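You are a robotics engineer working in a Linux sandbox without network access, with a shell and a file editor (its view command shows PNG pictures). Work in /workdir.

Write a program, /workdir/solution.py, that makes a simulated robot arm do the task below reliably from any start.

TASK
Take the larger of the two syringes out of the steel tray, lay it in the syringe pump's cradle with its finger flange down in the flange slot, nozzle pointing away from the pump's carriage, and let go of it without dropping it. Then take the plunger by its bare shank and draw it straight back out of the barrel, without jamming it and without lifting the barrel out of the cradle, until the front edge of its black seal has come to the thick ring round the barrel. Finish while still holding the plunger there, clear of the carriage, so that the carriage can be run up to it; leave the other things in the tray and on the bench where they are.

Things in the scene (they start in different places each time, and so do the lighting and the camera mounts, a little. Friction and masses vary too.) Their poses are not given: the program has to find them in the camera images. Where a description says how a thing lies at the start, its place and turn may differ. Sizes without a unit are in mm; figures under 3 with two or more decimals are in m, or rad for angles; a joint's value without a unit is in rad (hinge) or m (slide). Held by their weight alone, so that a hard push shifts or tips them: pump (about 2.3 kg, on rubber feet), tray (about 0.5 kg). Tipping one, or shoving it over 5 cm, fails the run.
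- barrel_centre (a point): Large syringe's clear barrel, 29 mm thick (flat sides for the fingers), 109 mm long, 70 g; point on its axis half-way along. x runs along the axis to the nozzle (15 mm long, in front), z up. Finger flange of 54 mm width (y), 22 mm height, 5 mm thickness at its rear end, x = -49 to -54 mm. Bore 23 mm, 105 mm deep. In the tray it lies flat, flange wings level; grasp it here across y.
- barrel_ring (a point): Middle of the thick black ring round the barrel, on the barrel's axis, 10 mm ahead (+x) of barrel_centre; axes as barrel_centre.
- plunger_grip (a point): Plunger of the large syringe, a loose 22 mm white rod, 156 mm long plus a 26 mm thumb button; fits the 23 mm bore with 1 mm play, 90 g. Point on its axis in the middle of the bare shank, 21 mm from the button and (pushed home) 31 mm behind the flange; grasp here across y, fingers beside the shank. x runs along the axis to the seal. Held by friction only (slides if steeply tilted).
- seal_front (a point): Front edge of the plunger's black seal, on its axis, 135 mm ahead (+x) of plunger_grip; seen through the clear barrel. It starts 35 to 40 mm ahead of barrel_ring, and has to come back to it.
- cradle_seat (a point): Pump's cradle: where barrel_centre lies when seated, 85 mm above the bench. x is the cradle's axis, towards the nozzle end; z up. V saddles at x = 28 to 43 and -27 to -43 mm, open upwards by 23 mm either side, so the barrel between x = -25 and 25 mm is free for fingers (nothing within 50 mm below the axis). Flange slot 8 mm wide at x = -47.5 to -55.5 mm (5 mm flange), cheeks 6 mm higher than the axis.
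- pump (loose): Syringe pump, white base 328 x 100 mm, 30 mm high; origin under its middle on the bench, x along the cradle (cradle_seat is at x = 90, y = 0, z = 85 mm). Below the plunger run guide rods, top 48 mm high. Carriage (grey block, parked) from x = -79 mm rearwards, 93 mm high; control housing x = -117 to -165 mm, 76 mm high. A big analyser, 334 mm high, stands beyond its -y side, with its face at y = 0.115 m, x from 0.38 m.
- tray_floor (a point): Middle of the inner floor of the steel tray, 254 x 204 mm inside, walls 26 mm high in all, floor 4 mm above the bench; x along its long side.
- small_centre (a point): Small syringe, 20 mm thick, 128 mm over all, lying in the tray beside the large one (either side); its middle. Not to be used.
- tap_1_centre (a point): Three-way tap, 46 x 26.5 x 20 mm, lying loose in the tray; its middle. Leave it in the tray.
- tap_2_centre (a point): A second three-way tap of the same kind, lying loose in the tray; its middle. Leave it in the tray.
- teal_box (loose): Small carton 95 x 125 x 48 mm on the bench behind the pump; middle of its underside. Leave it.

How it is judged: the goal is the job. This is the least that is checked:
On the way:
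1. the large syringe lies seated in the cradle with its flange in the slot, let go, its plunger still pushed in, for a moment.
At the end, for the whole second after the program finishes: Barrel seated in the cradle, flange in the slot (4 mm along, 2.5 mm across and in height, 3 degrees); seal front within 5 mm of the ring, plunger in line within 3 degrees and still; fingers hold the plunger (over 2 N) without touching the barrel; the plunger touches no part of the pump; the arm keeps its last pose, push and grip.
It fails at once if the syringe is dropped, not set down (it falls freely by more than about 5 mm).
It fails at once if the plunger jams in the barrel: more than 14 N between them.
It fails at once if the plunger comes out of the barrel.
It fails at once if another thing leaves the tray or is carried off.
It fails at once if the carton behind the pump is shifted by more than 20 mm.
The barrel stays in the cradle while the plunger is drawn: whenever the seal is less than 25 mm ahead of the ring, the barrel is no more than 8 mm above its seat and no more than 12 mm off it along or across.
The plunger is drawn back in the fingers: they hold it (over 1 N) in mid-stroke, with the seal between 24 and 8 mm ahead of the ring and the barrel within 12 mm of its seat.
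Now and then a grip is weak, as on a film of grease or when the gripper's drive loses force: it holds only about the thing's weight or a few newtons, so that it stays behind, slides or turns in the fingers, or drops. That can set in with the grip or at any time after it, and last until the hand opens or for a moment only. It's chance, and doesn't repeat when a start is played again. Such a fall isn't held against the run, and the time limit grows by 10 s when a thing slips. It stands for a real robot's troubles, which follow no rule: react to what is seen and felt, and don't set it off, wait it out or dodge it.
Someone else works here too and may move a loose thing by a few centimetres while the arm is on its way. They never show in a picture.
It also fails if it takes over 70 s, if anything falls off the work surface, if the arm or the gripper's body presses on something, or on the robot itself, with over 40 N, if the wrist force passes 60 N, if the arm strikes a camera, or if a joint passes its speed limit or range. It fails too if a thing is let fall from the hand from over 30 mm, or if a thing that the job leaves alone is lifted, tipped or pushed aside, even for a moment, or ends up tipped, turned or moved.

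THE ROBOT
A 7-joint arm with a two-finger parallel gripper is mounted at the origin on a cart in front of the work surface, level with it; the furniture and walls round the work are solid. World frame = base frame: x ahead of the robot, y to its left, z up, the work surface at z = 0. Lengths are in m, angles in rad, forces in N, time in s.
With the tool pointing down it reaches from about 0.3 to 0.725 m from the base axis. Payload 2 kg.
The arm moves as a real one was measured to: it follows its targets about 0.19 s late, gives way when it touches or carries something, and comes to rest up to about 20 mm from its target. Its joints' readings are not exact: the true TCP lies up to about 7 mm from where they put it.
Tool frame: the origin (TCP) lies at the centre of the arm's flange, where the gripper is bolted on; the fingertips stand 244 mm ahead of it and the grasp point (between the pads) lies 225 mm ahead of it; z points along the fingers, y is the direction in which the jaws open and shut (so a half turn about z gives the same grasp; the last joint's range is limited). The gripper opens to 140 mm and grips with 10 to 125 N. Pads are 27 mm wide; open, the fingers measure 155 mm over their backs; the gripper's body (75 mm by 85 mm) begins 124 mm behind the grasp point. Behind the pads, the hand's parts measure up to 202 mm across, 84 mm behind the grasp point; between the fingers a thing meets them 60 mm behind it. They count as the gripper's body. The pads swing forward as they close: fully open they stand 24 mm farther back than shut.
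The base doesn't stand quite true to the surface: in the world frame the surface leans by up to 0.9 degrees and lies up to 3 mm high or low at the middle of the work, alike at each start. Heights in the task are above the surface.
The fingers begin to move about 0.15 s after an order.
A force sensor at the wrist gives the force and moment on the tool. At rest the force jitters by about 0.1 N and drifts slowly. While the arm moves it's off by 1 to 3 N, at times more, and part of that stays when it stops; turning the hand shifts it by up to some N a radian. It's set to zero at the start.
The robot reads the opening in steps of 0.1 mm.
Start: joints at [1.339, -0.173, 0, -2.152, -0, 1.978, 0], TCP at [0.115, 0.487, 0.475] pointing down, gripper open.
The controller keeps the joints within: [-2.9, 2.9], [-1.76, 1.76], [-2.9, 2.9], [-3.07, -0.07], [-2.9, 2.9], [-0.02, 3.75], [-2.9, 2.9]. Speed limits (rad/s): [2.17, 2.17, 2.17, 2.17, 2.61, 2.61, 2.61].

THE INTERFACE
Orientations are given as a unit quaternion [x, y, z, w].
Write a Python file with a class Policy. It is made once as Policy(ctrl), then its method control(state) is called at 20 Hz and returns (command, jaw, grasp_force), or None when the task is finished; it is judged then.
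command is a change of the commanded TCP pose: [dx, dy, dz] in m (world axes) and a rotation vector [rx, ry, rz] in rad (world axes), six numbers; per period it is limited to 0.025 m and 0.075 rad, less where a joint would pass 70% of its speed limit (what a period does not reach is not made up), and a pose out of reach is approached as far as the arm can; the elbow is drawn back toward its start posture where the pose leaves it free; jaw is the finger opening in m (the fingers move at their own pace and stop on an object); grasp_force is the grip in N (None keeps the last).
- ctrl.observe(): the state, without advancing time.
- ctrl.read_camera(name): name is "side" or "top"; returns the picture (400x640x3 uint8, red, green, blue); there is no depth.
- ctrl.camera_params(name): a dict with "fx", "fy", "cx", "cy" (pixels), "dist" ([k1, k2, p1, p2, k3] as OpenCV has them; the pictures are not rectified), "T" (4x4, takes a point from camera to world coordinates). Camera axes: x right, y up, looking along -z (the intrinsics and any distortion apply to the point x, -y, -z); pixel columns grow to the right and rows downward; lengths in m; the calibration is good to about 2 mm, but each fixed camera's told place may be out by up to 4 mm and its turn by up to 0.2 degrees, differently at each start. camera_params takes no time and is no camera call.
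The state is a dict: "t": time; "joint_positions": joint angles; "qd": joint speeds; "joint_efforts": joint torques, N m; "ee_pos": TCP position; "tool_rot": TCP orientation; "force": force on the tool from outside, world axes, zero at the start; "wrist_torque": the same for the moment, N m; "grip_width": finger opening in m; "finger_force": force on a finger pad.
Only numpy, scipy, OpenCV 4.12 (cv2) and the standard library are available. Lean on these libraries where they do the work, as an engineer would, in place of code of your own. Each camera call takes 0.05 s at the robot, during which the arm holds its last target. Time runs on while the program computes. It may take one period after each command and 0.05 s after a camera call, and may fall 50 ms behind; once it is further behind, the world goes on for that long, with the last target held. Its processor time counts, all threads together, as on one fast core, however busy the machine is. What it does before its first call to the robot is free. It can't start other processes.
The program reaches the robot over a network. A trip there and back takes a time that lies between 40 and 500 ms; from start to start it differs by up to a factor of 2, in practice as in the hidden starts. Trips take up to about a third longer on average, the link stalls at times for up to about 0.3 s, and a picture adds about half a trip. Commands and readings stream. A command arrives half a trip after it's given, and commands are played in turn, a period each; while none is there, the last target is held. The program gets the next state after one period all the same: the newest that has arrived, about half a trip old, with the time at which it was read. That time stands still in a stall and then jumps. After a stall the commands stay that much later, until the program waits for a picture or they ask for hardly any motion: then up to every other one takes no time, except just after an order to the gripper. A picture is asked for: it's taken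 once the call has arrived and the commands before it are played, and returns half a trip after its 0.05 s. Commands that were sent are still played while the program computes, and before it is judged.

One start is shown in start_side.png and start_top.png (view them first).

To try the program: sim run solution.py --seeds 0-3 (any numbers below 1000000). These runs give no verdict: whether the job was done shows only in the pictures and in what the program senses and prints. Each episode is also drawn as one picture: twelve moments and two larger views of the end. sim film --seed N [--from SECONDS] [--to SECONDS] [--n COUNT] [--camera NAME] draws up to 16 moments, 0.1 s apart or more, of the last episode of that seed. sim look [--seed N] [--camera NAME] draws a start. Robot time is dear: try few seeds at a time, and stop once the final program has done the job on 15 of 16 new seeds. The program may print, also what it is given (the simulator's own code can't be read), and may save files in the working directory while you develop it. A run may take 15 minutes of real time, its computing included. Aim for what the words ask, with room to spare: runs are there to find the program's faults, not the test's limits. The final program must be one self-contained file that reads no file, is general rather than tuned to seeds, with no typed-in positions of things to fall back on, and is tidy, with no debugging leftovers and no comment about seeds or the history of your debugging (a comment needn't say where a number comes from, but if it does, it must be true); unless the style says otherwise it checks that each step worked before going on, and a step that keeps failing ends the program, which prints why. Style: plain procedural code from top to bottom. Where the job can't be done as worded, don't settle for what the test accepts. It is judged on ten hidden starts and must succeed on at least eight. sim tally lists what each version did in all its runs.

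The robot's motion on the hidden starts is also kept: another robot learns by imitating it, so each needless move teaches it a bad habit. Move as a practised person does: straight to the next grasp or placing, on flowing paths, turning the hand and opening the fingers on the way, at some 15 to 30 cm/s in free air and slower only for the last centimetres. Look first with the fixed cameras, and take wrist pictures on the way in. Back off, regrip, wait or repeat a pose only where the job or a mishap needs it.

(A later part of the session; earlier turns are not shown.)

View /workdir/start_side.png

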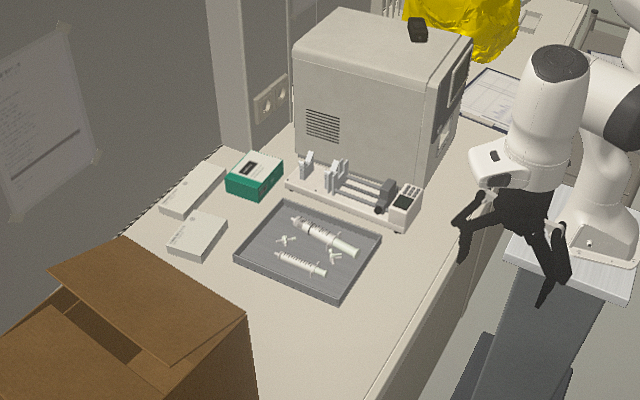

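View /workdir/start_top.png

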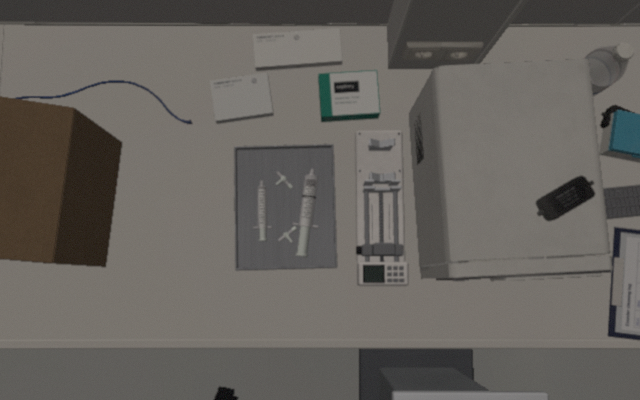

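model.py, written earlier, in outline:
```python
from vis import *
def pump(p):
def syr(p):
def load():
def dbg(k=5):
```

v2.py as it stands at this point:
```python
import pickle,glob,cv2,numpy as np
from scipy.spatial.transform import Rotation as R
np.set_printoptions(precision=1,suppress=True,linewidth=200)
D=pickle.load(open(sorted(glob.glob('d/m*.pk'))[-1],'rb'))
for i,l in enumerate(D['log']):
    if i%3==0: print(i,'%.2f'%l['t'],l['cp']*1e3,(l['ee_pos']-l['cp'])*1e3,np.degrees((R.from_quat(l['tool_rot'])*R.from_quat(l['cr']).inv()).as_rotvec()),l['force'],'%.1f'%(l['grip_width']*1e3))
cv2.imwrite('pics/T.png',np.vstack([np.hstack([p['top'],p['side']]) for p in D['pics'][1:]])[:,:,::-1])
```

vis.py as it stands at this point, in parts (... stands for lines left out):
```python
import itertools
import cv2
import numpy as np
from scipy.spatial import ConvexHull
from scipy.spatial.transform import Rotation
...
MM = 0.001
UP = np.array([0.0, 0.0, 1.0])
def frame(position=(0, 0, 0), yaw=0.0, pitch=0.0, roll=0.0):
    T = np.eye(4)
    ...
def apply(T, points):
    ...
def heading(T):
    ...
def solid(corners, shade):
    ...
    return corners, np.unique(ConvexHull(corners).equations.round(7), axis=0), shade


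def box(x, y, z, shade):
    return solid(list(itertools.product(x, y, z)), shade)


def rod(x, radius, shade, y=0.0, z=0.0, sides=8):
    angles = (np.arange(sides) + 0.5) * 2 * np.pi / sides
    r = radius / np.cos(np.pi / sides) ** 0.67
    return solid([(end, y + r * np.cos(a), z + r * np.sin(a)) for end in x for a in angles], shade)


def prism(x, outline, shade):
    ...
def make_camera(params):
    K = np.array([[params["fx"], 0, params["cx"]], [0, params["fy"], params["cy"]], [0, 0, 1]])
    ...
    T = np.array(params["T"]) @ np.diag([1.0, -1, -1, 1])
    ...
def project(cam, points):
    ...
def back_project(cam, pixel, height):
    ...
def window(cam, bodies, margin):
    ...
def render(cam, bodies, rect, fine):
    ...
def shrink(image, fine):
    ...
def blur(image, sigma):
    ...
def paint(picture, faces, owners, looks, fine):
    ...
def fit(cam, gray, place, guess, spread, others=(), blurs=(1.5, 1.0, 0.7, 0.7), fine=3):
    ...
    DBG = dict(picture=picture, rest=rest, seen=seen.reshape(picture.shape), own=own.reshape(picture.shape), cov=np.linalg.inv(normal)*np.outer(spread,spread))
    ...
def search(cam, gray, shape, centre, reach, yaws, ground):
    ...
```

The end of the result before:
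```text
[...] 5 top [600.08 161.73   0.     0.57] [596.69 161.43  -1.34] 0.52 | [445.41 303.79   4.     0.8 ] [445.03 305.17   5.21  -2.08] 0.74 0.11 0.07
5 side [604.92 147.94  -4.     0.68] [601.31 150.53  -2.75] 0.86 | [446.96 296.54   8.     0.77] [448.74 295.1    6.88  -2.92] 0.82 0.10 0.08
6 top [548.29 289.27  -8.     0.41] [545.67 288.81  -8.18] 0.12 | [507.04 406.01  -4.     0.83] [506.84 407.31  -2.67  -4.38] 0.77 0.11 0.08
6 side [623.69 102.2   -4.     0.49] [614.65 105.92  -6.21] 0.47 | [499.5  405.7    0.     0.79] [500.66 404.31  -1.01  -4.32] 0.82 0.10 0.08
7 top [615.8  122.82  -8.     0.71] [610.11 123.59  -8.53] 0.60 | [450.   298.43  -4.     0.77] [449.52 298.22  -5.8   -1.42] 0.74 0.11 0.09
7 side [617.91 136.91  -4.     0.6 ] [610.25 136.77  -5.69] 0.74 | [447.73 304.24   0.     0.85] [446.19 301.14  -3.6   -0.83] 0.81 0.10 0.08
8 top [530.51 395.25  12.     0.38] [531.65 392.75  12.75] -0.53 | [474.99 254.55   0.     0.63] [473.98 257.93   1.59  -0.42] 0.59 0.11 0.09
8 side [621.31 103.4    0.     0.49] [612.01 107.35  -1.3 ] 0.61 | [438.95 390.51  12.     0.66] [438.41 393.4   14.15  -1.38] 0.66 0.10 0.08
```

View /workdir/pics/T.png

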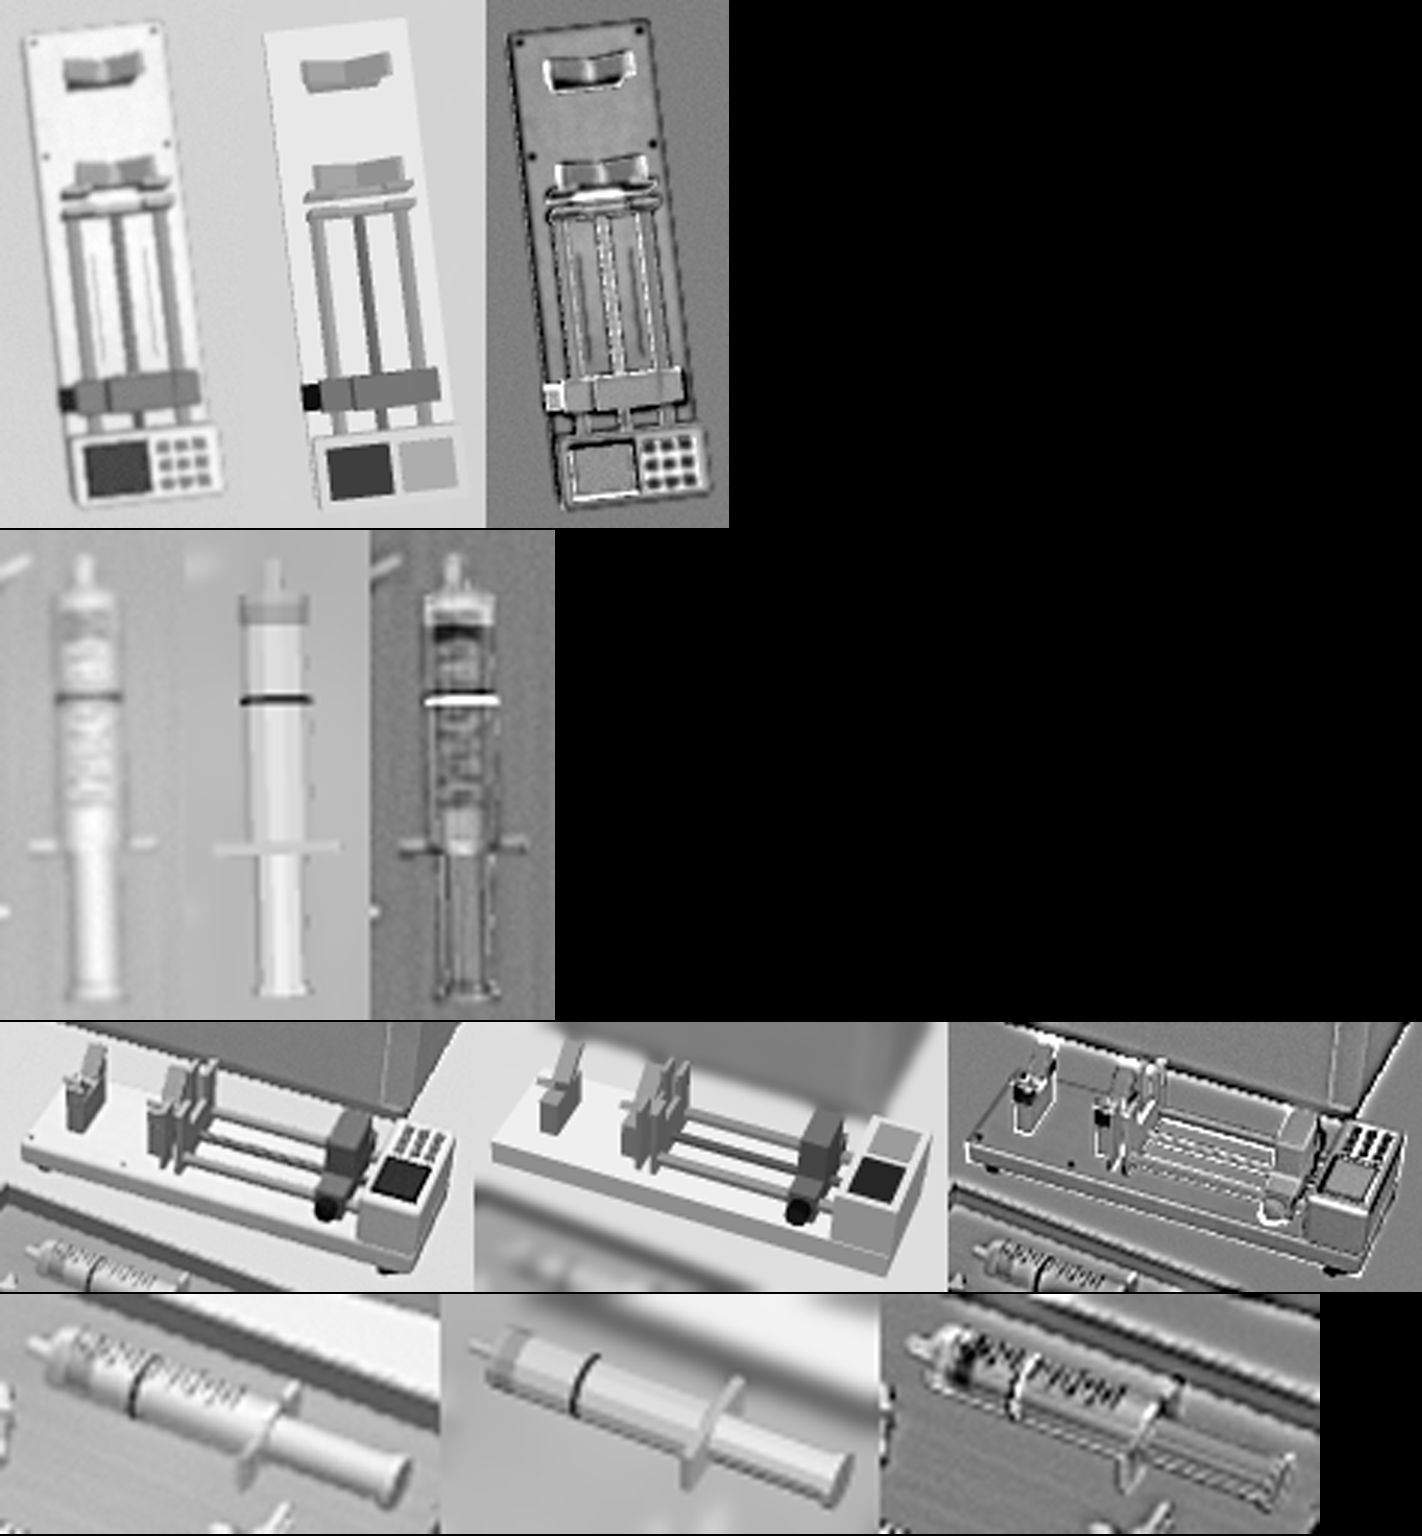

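```bash
cd /workdir; cat > cal.py <<'E'
import os;os.environ['OPENBLAS_NUM_THREADS']='1'
from model import *
import vis,pickle,sys
from multiprocessing import Pool
np.set_printoptions(precision=2,suppress=True,linewidth=200)
DD=load();init=pickle.load(open('d/init.pk','rb'))
which=sys.argv[1]
if which=='pump':
    P=dict(P0);views=[(k,n) for k in range(4) for n in('top','side')];poses=[init[k][n][0] for k,n in views]
    keys=[k for k in P if k not in('by','bx0','bx1','hx0','hx1','hz','tx','tz')]
    mk=pump;place=lambda S:(lambda v:[(S,frame([v[0],v[1],0],v[2]))]);sp=[.01,.01,.05]
else:
    P=dict(S0);views=[(k,n) for k in range(9) for n in('top','side') if (k,n)!=(8,'top')];poses=[init[k][n][1] for k,n in views]
    keys='br rw s0 s1 f nzr nx fy fz pr btr a1 a2 a3 a4 a5 a6 a7 f0 f1 b0'.split();P['rw']=1.5
    def mk(p): return syr(dict(p,r0=10-p['rw'],r1=10+p['rw']))
    place=lambda S:(lambda v:[(S[0],frame([v[0],v[1],.0185],v[2])),(S[1],frame([v[0],v[1],.0185],v[2])@frame([v[3],0,0]))]);sp=[.01,.01,.05,.005]
def one(a):
    (k,n),v,P=a;cam,g=DD[k][n];S=mk(P);v,q=fit(cam,g,place(S),v,sp,blurs=(1,.7,.7,.7))
    rect=l,t,r,b=window(cam,place(S)(v),5);pic=g[t:b,l:r]
    f0=render(cam,place(S)(v),rect,4)[0];m=cv2.dilate(shrink(f0>0,4),np.ones((3,3)))>0
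    def res(P,v):
        f,_,_,o,lk=render(cam,place(mk(P))(v),rect,4);p,rest=paint(pic,f,o,lk,4)
        if n=='top': rest=pic-blur(pic-rest,.7)
        return blur(rest,.7)[m]/pic.mean()*(1 if n=='side' else .7)
    r0=res(P,v);J=[]
    for key in keys:
        h=.03 if key[0]=='a' else .5;J.append((res({**P,key:P[key]+h},v)-res({**P,key:P[key]-h},v))/2)
    for d in np.diag([.0005,.0005,.005,.0005][:len(v)]): J.append((res(P,v+d)-res(P,v-d))/2)
    J=np.array(J);w=1/(1+(r0/.1)**2);H=(J*w)@J.T;gr=(J*w)@r0;nk=len(keys);Hi=np.linalg.inv(H[nk:,nk:])
    return v,q,H[:nk,:nk]-H[:nk,nk:]@Hi@H[nk:,:nk],gr[:nk]-H[:nk,nk:]@Hi@gr[nk:],r0.std()
with Pool(4) as pool:
    for it in range(7):
        o=pool.map(one,[(a,b,P) for a,b in zip(views,poses)]);poses=[x[0] for x in o]
        d=np.clip(-np.linalg.solve(sum(x[2] for x in o)+.02*np.eye(len(keys)),sum(x[3] for x in o)),-3,3)
        for k,x in zip(keys,d): P[k]=round(float(P[k]+x*(.03 if k[0]=='a' else .5)),2)
        print(np.mean([x[4] for x in o]))
print(P)
for a,x in zip(views,o): print(a,x[0]*[1e3,1e3,57.3,1e3][:len(x[0])],'%.2f'%x[1])
pickle.dump(P,open('d/%s.pk'%which,'wb'))
I=[]
for j in(1,4,5,7):
    cam,g=DD[views[j][0]][views[j][1]];fit(cam,g,place(mk(P)),poses[j],sp);I.append(dbg(4))
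cv2.imwrite('pics/%s.png'%which,stack(I))
E
time python3 cal.py pump; python3 cal.py syr
```

View /workdir/pics/pump.png

View /workdir/pics/syr.png

```text
0.08876444
0.074765116
0.0705892
0.069107205
0.06846611
0.06809889
0.06792988
{'bz': 10.64, 'sy': 21.53, 'sz': 69.68, 'vy': 22.7, 'vz': 87.64, 'v0': 65.25, 'vt': 7.16, 'c0': 46.47, 'c1': 29.1, 'cy': 35.49, 'ci': 17.11, 'cz': 66.29, 'ry': 30.01, 'rz': 44.84, 'rr': 4.63, 'lr': 3.88, 'lz': 44.7, 'kx': -103.71, 'ky': 41.21, 'kz': 62.44, 'ty': 20.7, 'nr': 8.26, 'ny': 51.95, 'nz': 50.74, 'hy': 49.22, 'dx0': -122.02, 'dx1': -157.58, 'dy0': 41.39, 'dy1': -1.76, 'px0': -124.96, 'px1': -157.14, 'py0': -7.54, 'py1': -40.04, 'by': 50, 'bx0': -164, 'bx1': 164, 'hx0': -117, 'hx1': -165, 'hz': 76, 'tx': -79, 'tz': 93, 'a1': 0.24, 'a2': 0.69, 'a3': 0.54, 'a4': 0.13, 'a5': 0.56, 'a6': 0.76, 'a7': 0.85}
(0, 'top') [463.74 190.43  -0.23] 0.85
(0, 'side') [465.12 189.27   0.27] 0.94
(1, 'top') [449.38 186.29  -8.46] 0.90
(1, 'side') [443.86 194.8   -7.67] 0.89
(2, 'top') [483.89 224.58   4.98] 0.91
(2, 'side') [486.22 217.4    5.54] 0.94
(3, 'top') [476.06 237.28  -7.38] 0.90
(3, 'side') [477.34 246.12  -6.74] 0.92

real	0m37.335s
user	1m49.947s
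sys	0m9.793s
Traceback (most recent call last):
  File "/workdir/cal.py", line 6, in <module>
    DD=load();init=pickle.load(open('d/init.pk','rb'))
  File "/workdir/model.py", line 27, in load
    D=pickle.load(open(f,'rb'));out.append({n:(make_camera(D[n+'_p']),np.mean(D[n],(0,3)).astype(np.float32)) for n in('top','side')})
                                                           ~^^^^^^^^
KeyError: 'top_p'
```

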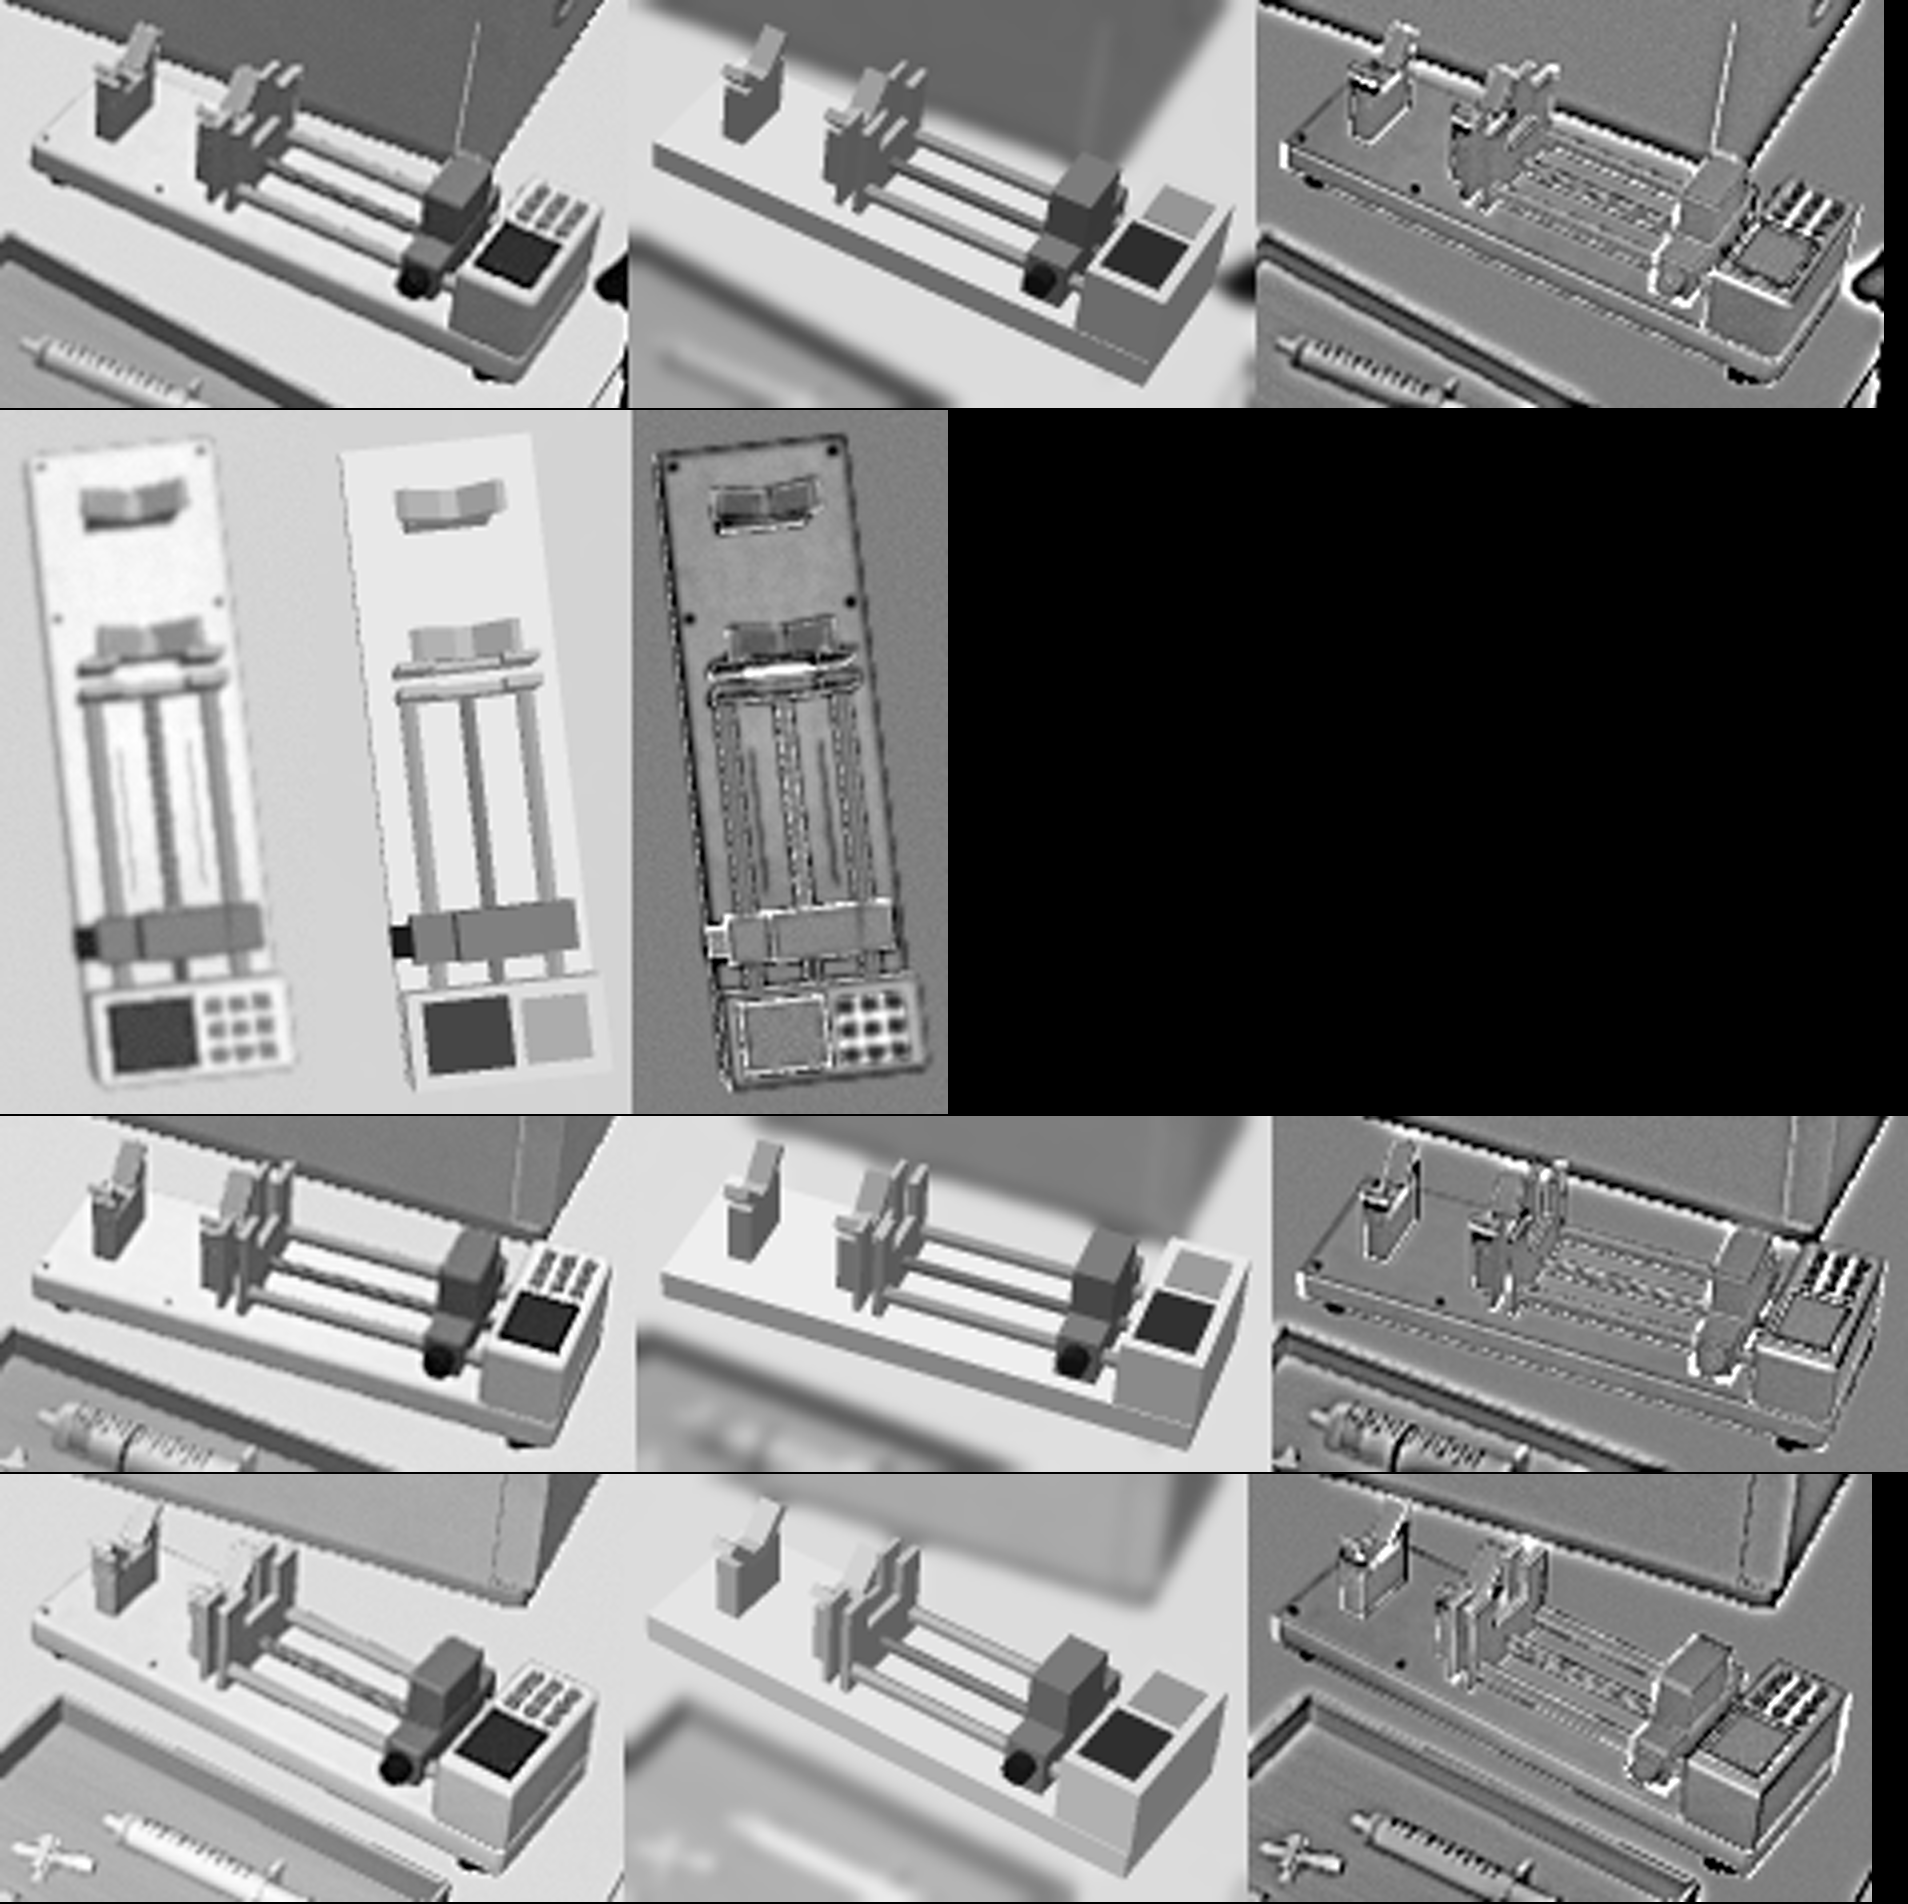

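```text
The path /workdir/pics/syr.png does not exist. Please provide a valid path.
```

```bash
cd /workdir; sed -i "s#d/p\*.pk#d/p1*.pk#" model.py; python3 cal.py syr
```

View /workdir/pics/syr.png

```text
0.07046689
0.059458766
0.05565353
0.053325426
0.051815655
0.05075659
0.050144654
{'br': 12.74, 'r0': 8.5, 'r1': 11.5, 's0': 32.84, 's1': 47.09, 'f': 54.98, 'nzr': 4.33, 'nx': 68.87, 'fy': 27.45, 'fz': 11.16, 'pr': 9.84, 'b0': -105.63, 'b1': -110, 'btr': 12.03, 'a1': 0.27, 'a2': 0.79, 'a3': 0.96, 'a4': 1.05, 'a5': 1.05, 'a6': 0.98, 'a7': 0.99, 'mk': 0.9, 'm0': -38, 'mw': 8, 'f0': -51.8, 'f1': -53.52, 'rw': 1.3}
(0, 'top') [481.29 472.31  -4.08  -3.06] 0.88
(0, 'side') [483.56 472.52  -3.69  -4.12] 0.90
(1, 'top') [485.53 473.53  -5.01  -3.69] 0.87
(1, 'side') [478.32 481.5   -4.22  -3.25] 0.88
(2, 'top') [509.36 379.9    0.43  -3.73] 0.88
(2, 'side') [511.72 371.83   1.28  -4.44] 0.92
(3, 'top') [488.8  485.56 -13.9   -3.65] 0.89
(3, 'side') [488.03 489.71 -12.65  -3.07] 0.87
(4, 'top') [500.22 351.05   6.51  -4.19] 0.89
(4, 'side') [497.73 353.57   6.58  -4.97] 0.92
(5, 'top') [446.47 306.47   5.51  -3.61] 0.92
(5, 'side') [449.57 296.87   6.08  -3.93] 0.93
(6, 'top') [507.85 408.97  -1.8   -4.33] 0.92
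(6, 'side') [501.82 405.48  -1.    -5.5 ] 0.92
(7, 'top') [450.86 295.51  -7.    -3.13] 0.88
(7, 'side') [448.08 296.08  -6.16  -3.19] 0.93
(8, 'side') [440.19 400.72  12.1   -3.59] 0.75
```

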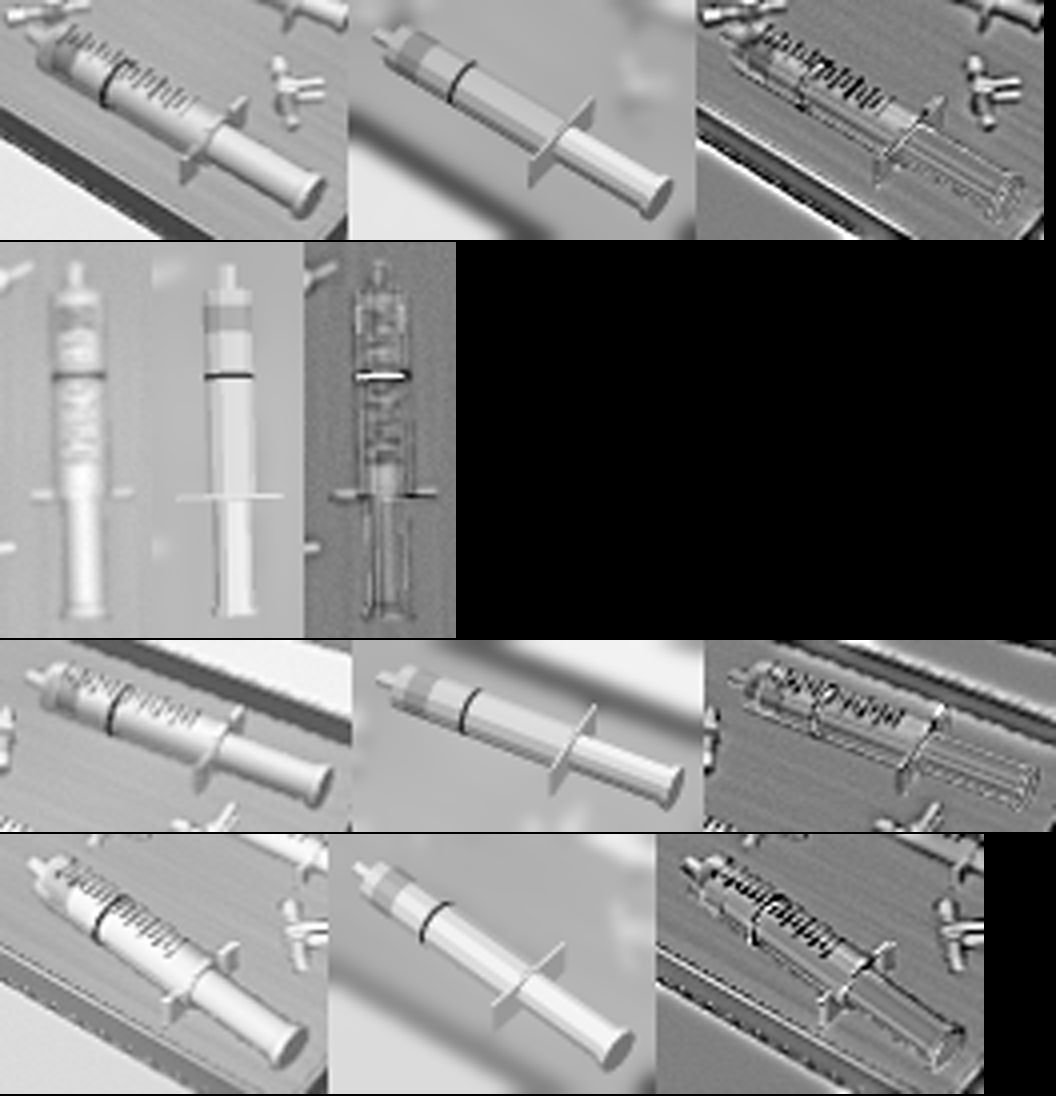

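```bash
cd /workdir; cat > shapes.py <<'E'
from vis import *
PUMP = [box((-164, 164), (-50, 50), (10.5, 30), 1.0),                # base
        box((-165, -117), (-49.3, 49.3), (30, 76), 1.0),             # control housing
        box((-157.6, -122), (-1.8, 41.4), (75, 76.5), 0.24),         # display
        box((-157, -125), (-40, -7.5), (75, 77), 0.7),               # keys
        box((-103.7, -79), (-41.2, 41.2), (32, 62.4), 0.54),         # carriage
        box((-103.7, -79), (-20.7, 20.7), (62.4, 93), 0.54),
        solid([(-91.4 + 8.3 * np.cos(a), y, 50.7 + 8.3 * np.sin(a))  # its knob
               for y in (41.2, 52) for a in np.arange(8) * np.pi / 4], 0.13),
        rod((-117, 29), 3.9, 0.56, 0, 44.7, 6)]                      # lead screw
PUMP += [rod((-117, 29), 4.6, 0.76, y, 44.8, 6) for y in (-30, 30)]  # guide rods
for saddle in (118, 133), (47, 63):
    PUMP += [box(saddle, (-21.5, 21.5), (30, 69.7), 0.85)]
    PUMP += [prism(saddle, [(0, 65.2), (22.7 * s, 87.6), (27.7 * s, 82.6), (5 * s, 60.2)], 0.85) for s in (-1, 1)]
for cheek in (42.5, 46.5), (29, 34.5):
    PUMP += [box(cheek, (-17, 17), (30, 66.3), 0.85)]
    PUMP += [box(cheek, (17 * s, 35.5 * s), (30, 91), 0.85) for s in (-1, 1)]

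BARREL = [rod((-50, 54.5), 13.3, 1.0),
          rod((8.7, 11.3), 14.5, 0.3),                               # ring
          box((-36, 46), (-5.5, 5.5), (10, 13.4), 0.88),             # printed scale
          rod((54.5, 69), 4.2, 1.0, sides=6),                        # nozzle
          prism((-53.7, -50), [(y * s, z * t) for y, z in ((27, 7), (21, 11)) for s in (-1, 1) for t in (-1, 1)], 1.0)]
PLUNGER = [rod((-106, -45), 10.5, 1.05),
           rod((-111, -106), 12.5, 1.05),                            # thumb button
           rod((36, 50), 13.6, 0.8)]                                 # seal, as it shows through the barrel
E
sed -i 's/z=0.0, sides=8/z=0.0, sides=12/' vis.py
cat > t3.py <<'E'
from model import *
from shapes import *
import pickle
np.set_printoptions(precision=2,suppress=True,linewidth=200)
TRAY=[box((-129,129),(-104,104),(0,4),.7)]+[box((127*s,129*s),(-104,104),(0,26),.6) for s in(1,-1)]+[box((-129,129),(102*s,104*s),(0,26),.6) for s in(1,-1)]
syp=lambda v:[(BARREL,frame([v[0],v[1],.0185],v[2])),(PLUNGER,frame([v[0],v[1],.0185],v[2])@frame([v[3],0,0]))]
init=pickle.load(open('d/init.pk','rb'));rows=[];DD=load()
for k,D in enumerate(DD):
  T={}
  for n in('top','side'):
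    cam,g=D[n]
    s=search(cam,g,TRAY,np.array([.48,.41,0]),.15,np.radians(np.arange(-16,17,4)),1.1)
    v,q=fit(cam,g,lambda v:[(TRAY,frame([v[0],v[1],0],v[2]))],s[:3],[.01,.01,.05],blurs=(2,2,1.5,1,.7,.7,.7));T['t',n]=frame([*v[:2],0],v[2])
    w,q2=fit(cam,g,syp,init[k][n][1],[.01,.01,.05,.004],blurs=(1,.7,.7,.7,.7))
    u,q3=fit(cam,g,lambda v:[(PUMP,frame([v[0],v[1],0],v[2]))],init[k][n][0],[.01,.01,.05],blurs=(1.5,1,.7,.7,.7));T['p',n]=frame([*u[:2],0],u[2])
    print(k,n,v*[1e3,1e3,57.3],'%.2f'%q,w*[1e3,1e3,57.3,1e3],'%.2f'%q2,u*[1e3,1e3,57.3],'%.2f'%q3)
  for o,pts in(('t',[(a,b,.015) for a in(-.1,.1) for b in(-.08,.08)]),('p',[(-.12,0,.05),(.1,0,.05)])):
    if o=='p' and k>3: continue
    for p in pts:
        a,b=apply(T[o,'top'],p),apply(T[o,'side'],p);ra=D['top'][0]['eye']-a;rb=D['side'][0]['eye']-b;d=(ra/ra[2]-rb/rb[2])[:2]
        rows.append((k,*a[:2],d@(b-a)[:2]/(d@d),o=='p'))
r=np.array(rows)
for k in range(9):
    m=r[r[:,0]==k];x=np.linalg.lstsq(np.c_[np.ones(len(m)),m[:,1]-.52,m[:,2]-.33],m[:,3],rcond=None)[0];print(k,x*[1e3,57.3,57.3],m[:,3]*1e3)
E
python3 t3.py; cat > t4.py <<'E'
from model import *
from shapes import *
cam=load()[0]['top'][0];I=[]
syp=lambda v:[(BARREL,frame([v[0],v[1],.0185],v[2])),(PLUNGER,frame([v[0],v[1],.0185],v[2])@frame([v[3],0,0]))]
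fs=[l.split()[-1] for l in open('looks2.txt')]+[l.strip() for l in open('looks.txt')];Q=[]
for f in fs:
    g=cv2.imread(f).mean(2).astype(np.float32)
    s=search(cam,g,BARREL+PLUNGER,np.array([.5,.4,.0185]),.22,np.radians(np.arange(-24,25,4)),.7)
    w,q=fit(cam,g,syp,[*s[:3],-.002],[.01,.01,.05,.004],blurs=(1.5,1,.7,.7));Q.append((s[3],q,np.degrees(w[2]),w[3]*1e3))
    xs,ys=np.meshgrid(np.arange(80,-120,-1)*MM,np.arange(65,-65,-1)*MM,indexing='ij');uv=project(cam,apply(syp(w)[0][1],np.c_[xs.ravel(),ys.ravel(),0*xs.ravel()])).reshape(*xs.shape,2).astype(np.float32)
    im=cv2.cvtColor(cv2.convertScaleAbs(cv2.remap(g,uv,None,cv2.INTER_LINEAR),alpha=1.7),8)
    for y in(22,-30): cv2.rectangle(im,(65+y,80+7-13),(65+y+8,80+7+13),(0,0,255))
    I.append(im)
Q=np.array(Q);print(np.percentile(Q,[0,2,10,50,90,100],axis=0).round(2))
cv2.imwrite('pics/T.png',np.vstack([np.hstack(I[k:k+13]) for k in range(0,104,13)]))
E
python3 t4.py
```

View /workdir/pics/T.png

```text
0 top [473.34 421.91  -4.1 ] 0.40 [480.61 472.61  -4.23  -1.32] 0.82 [463.5  190.43  -0.23] 0.85
0 side [473.92 422.74  -3.88] 0.73 [483.48 471.7   -3.88  -3.26] 0.86 [465.15 189.24   0.27] 0.94
1 top [459.55 385.42   0.05] 0.07 [485.05 475.97  -7.19  -1.84] 0.73 [449.34 186.3   -8.46] 0.90
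1 side [458.4  432.43   5.91] 0.79 [478.19 480.16  -4.65  -2.21] 0.89 [443.81 194.78  -7.69] 0.89
2 top [499.3  434.15  -0.01] 0.34 [509.49 378.61   0.2   -3.18] 0.85 [483.87 224.58   4.98] 0.91
2 side [500.78 427.41   0.23] 0.80 [512.13 370.56   1.3   -3.82] 0.89 [486.23 217.39   5.54] 0.94
3 top [477.62 430.44  -6.11] 0.27 [488.73 487.3  -13.17  -2.08] 0.82 [476.06 237.27  -7.38] 0.90
3 side [477.17 437.26  -5.73] 0.71 [487.48 490.24 -12.52  -1.62] 0.78 [477.33 246.11  -6.75] 0.92
4 top [495.67 397.9   -0.7 ] 0.25 [500.69 349.77   6.25  -3.55] 0.87 [580.12 176.66  -7.28] 0.64
4 side [491.6  401.62  -0.69] 0.77 [498.26 352.37   6.93  -4.49] 0.89 [576.17 180.99  -7.56] 0.90
5 top [424.41 359.02   3.61] 0.17 [446.1  305.54   5.4   -2.  ] 0.87 [597.67 160.59  -2.1 ] 0.61
5 side [427.02 352.34   4.04] 0.67 [449.92 294.99   6.22  -3.  ] 0.90 [601.15 151.97  -2.65] 0.91
6 top [474.04 362.73  -4.94] 0.09 [507.96 407.82  -2.3   -4.3 ] 0.87 [544.82 288.55  -8.31] 0.20
6 side [466.99 360.47  -4.57] 0.78 [501.95 404.59  -1.22  -4.74] 0.90 [609.99 107.72  -6.47] 0.63
7 top [435.68 343.25  -3.42] 0.20 [450.61 297.58  -5.89  -1.93] 0.80 [610.35 125.01  -8.39] 0.69
7 side [432.47 349.15  -2.9 ] 0.49 [447.19 299.06  -4.79  -1.02] 0.82 [609.92 138.11  -5.66] 0.83
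8 top [478.43 306.45   9.42] 0.35 [476.58 258.51   1.09  -2.5 ] 0.80 [532.12 390.78  12.83] -0.23
8 side [473.58 304.23   9.59] 0.76 [438.29 394.51  13.12  -0.1 ] 0.70 [610.44 108.93  -1.54] 0.65
0 [ 0.08 -0.3  -0.43] [-0.05 -0.35 -0.67 -1.01  2.61  0.95]
1 [-40.76  -4.19  -8.23] [-33.11 -41.9  -50.68 -61.45  -8.36 -10.57]
2 [ 7.09 -0.41 -0.01] [7.72 7.78 6.69 6.64 8.53 6.36]
3 [-7.43 -0.32  0.02] [-6.14 -6.98 -7.   -7.88 -6.73 -8.28]
4 [-5.35 -0.02 -0.12] [-5.28 -5.63 -5.34 -5.67]
5 [ 6.97 -0.49 -0.06] [8.6  8.61 6.98 6.82]
6 [-0.97 -0.48 -0.22] [ 0.42 -0.24 -1.13 -1.9 ]
7 [-7.68 -0.47 -0.35] [-5.8  -6.8  -7.31 -8.4 ]
8 [-0.07 -0.25 -0.1 ] [ 0.67  0.55 -0.2  -0.41]
[[  0.56   0.7  -16.78  -4.73]
 [  0.72   0.73 -13.02  -4.34]
 [  0.77   0.78  -8.13  -3.96]
 [  0.86   0.85   2.59  -2.47]
 [  0.92   0.89  11.06  -0.95]
 [  0.94   0.91  19.1    0.22]]
```

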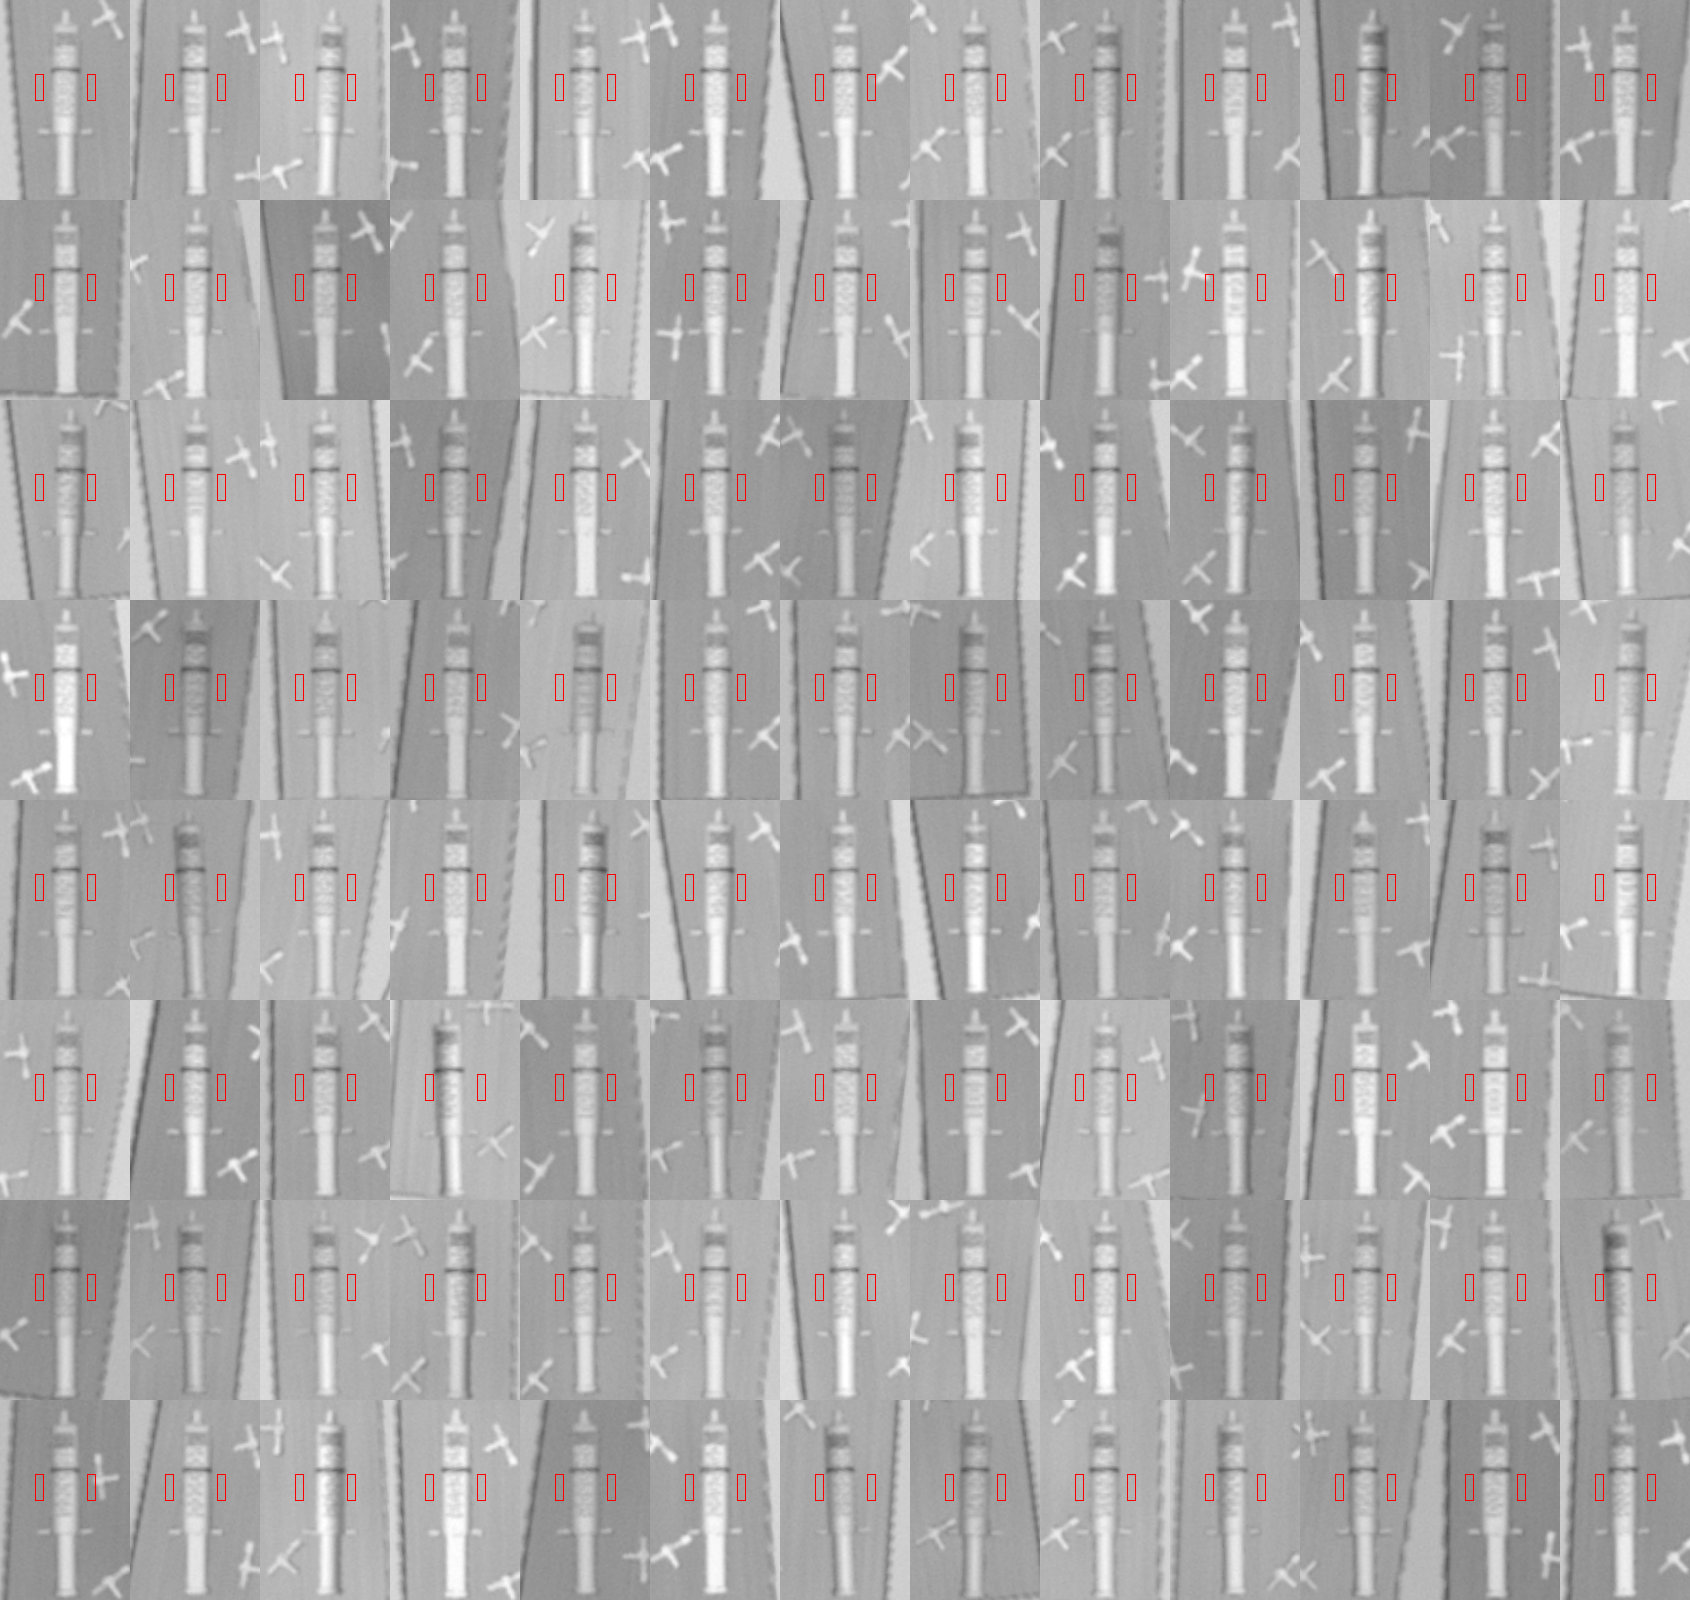

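```bash
cd /workdir; cat > t5.py <<'E'
from model import *
from shapes import *
import pickle
np.set_printoptions(precision=2,suppress=True,linewidth=200)
init=pickle.load(open('d/init.pk','rb'));DD=load()
def light(cam,g,bodies):
    rect=l,t,r,b=window(cam,bodies,5);f,_,_,o,lk=render(cam,bodies,rect,3);p=cv2.resize(g[t:b,l:r],None,fx=3,fy=3);m=f>0
    w=np.linalg.lstsq(lk[f[m]],p[m],rcond=None)[0];return w/p[m].mean(),p[m].mean(),np.median(p[~m])
for n in('side','top'):
  for k,D in enumerate(DD[:8]):
    cam,g=D[n]
    syp=lambda v:[(BARREL+PLUNGER,frame([v[0],v[1],.0185],v[2]))]
    w,q=fit(cam,g,syp,init[k][n][1][:3],[.01,.01,.05]);u=init[k][n][0]
    print(n,k,*light(cam,g,syp(w)),*light(cam,g,[(PUMP,frame([*u[:2],0],u[2]))]))
E
python3 t5.py
```

```text
side 0 [ 0.71 -0.09  0.05  0.49] 157.8268 162.22223 [ 0.89  0.11 -0.09  0.58] 145.47261 172.74074
side 1 [ 0.67 -0.08  0.19  0.46] 176.2136 168.48149 [ 0.62 -0.15  0.36  0.76] 149.70805 187.88889
side 2 [ 0.77 -0.06  0.03  0.42] 169.35283 167.85185 [ 1.08  0.34 -0.18  0.32] 162.51706 203.66667
side 3 [ 0.72 -0.    0.14  0.42] 199.6462 178.22221 [0.87 0.13 0.21 0.45] 168.44394 185.55556
side 4 [ 0.71 -0.16  0.03  0.52] 186.348 186.07407 [ 0.61 -0.14  0.29  0.84] 150.97044 153.94444
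side 5 [ 0.6  -0.27  0.23  0.52] 162.41481 148.69136 [ 0.73 -0.06  0.22  0.69] 137.11774 119.77778
side 6 [ 0.75 -0.05  0.    0.48] 187.036 173.66667 [ 1.08  0.13 -0.1   0.22] 135.96132 124.81481
side 7 [0.72 0.03 0.18 0.41] 176.7698 143.88889 [0.86 0.03 0.34 0.35] 138.85864 160.64197
top 0 [ 0.69  0.1  -0.    0.43] 104.73525 103.888885 [ 0.89 -0.07 -0.04  0.26] 117.67512 123.333336
top 1 [ 0.78 -0.07  0.06  0.32] 111.393394 112.79012 [ 0.98 -0.07  0.01  0.16] 112.01999 123.81482
top 2 [ 0.65 -0.26 -0.07  0.47] 102.14013 92.5679 [ 0.9   0.04 -0.07  0.25] 111.56492 120.55556
top 3 [ 0.68  0.06 -0.1   0.42] 116.01233 100.111115 [0.92 0.04 0.15 0.23] 108.76091 124.88889
top 4 [ 0.66 -0.21 -0.03  0.46] 116.72436 100.93827 [ 1.13  0.25 -0.03  0.  ] 106.46622 117.25926
top 5 [0.62 0.29 0.02 0.51] 99.037506 85.92593 [1.1  0.17 0.03 0.04] 93.95487 103.46297
top 6 [ 0.65 -0.2  -0.03  0.46] 106.31528 85.259254 [ 1.45  0.31 -0.05 -0.36] 95.20932 111.40741
top 7 [ 0.59  0.08 -0.    0.54] 119.33083 106.111115 [ 1.31  0.29 -0.16 -0.17] 94.85317 122.03704
```

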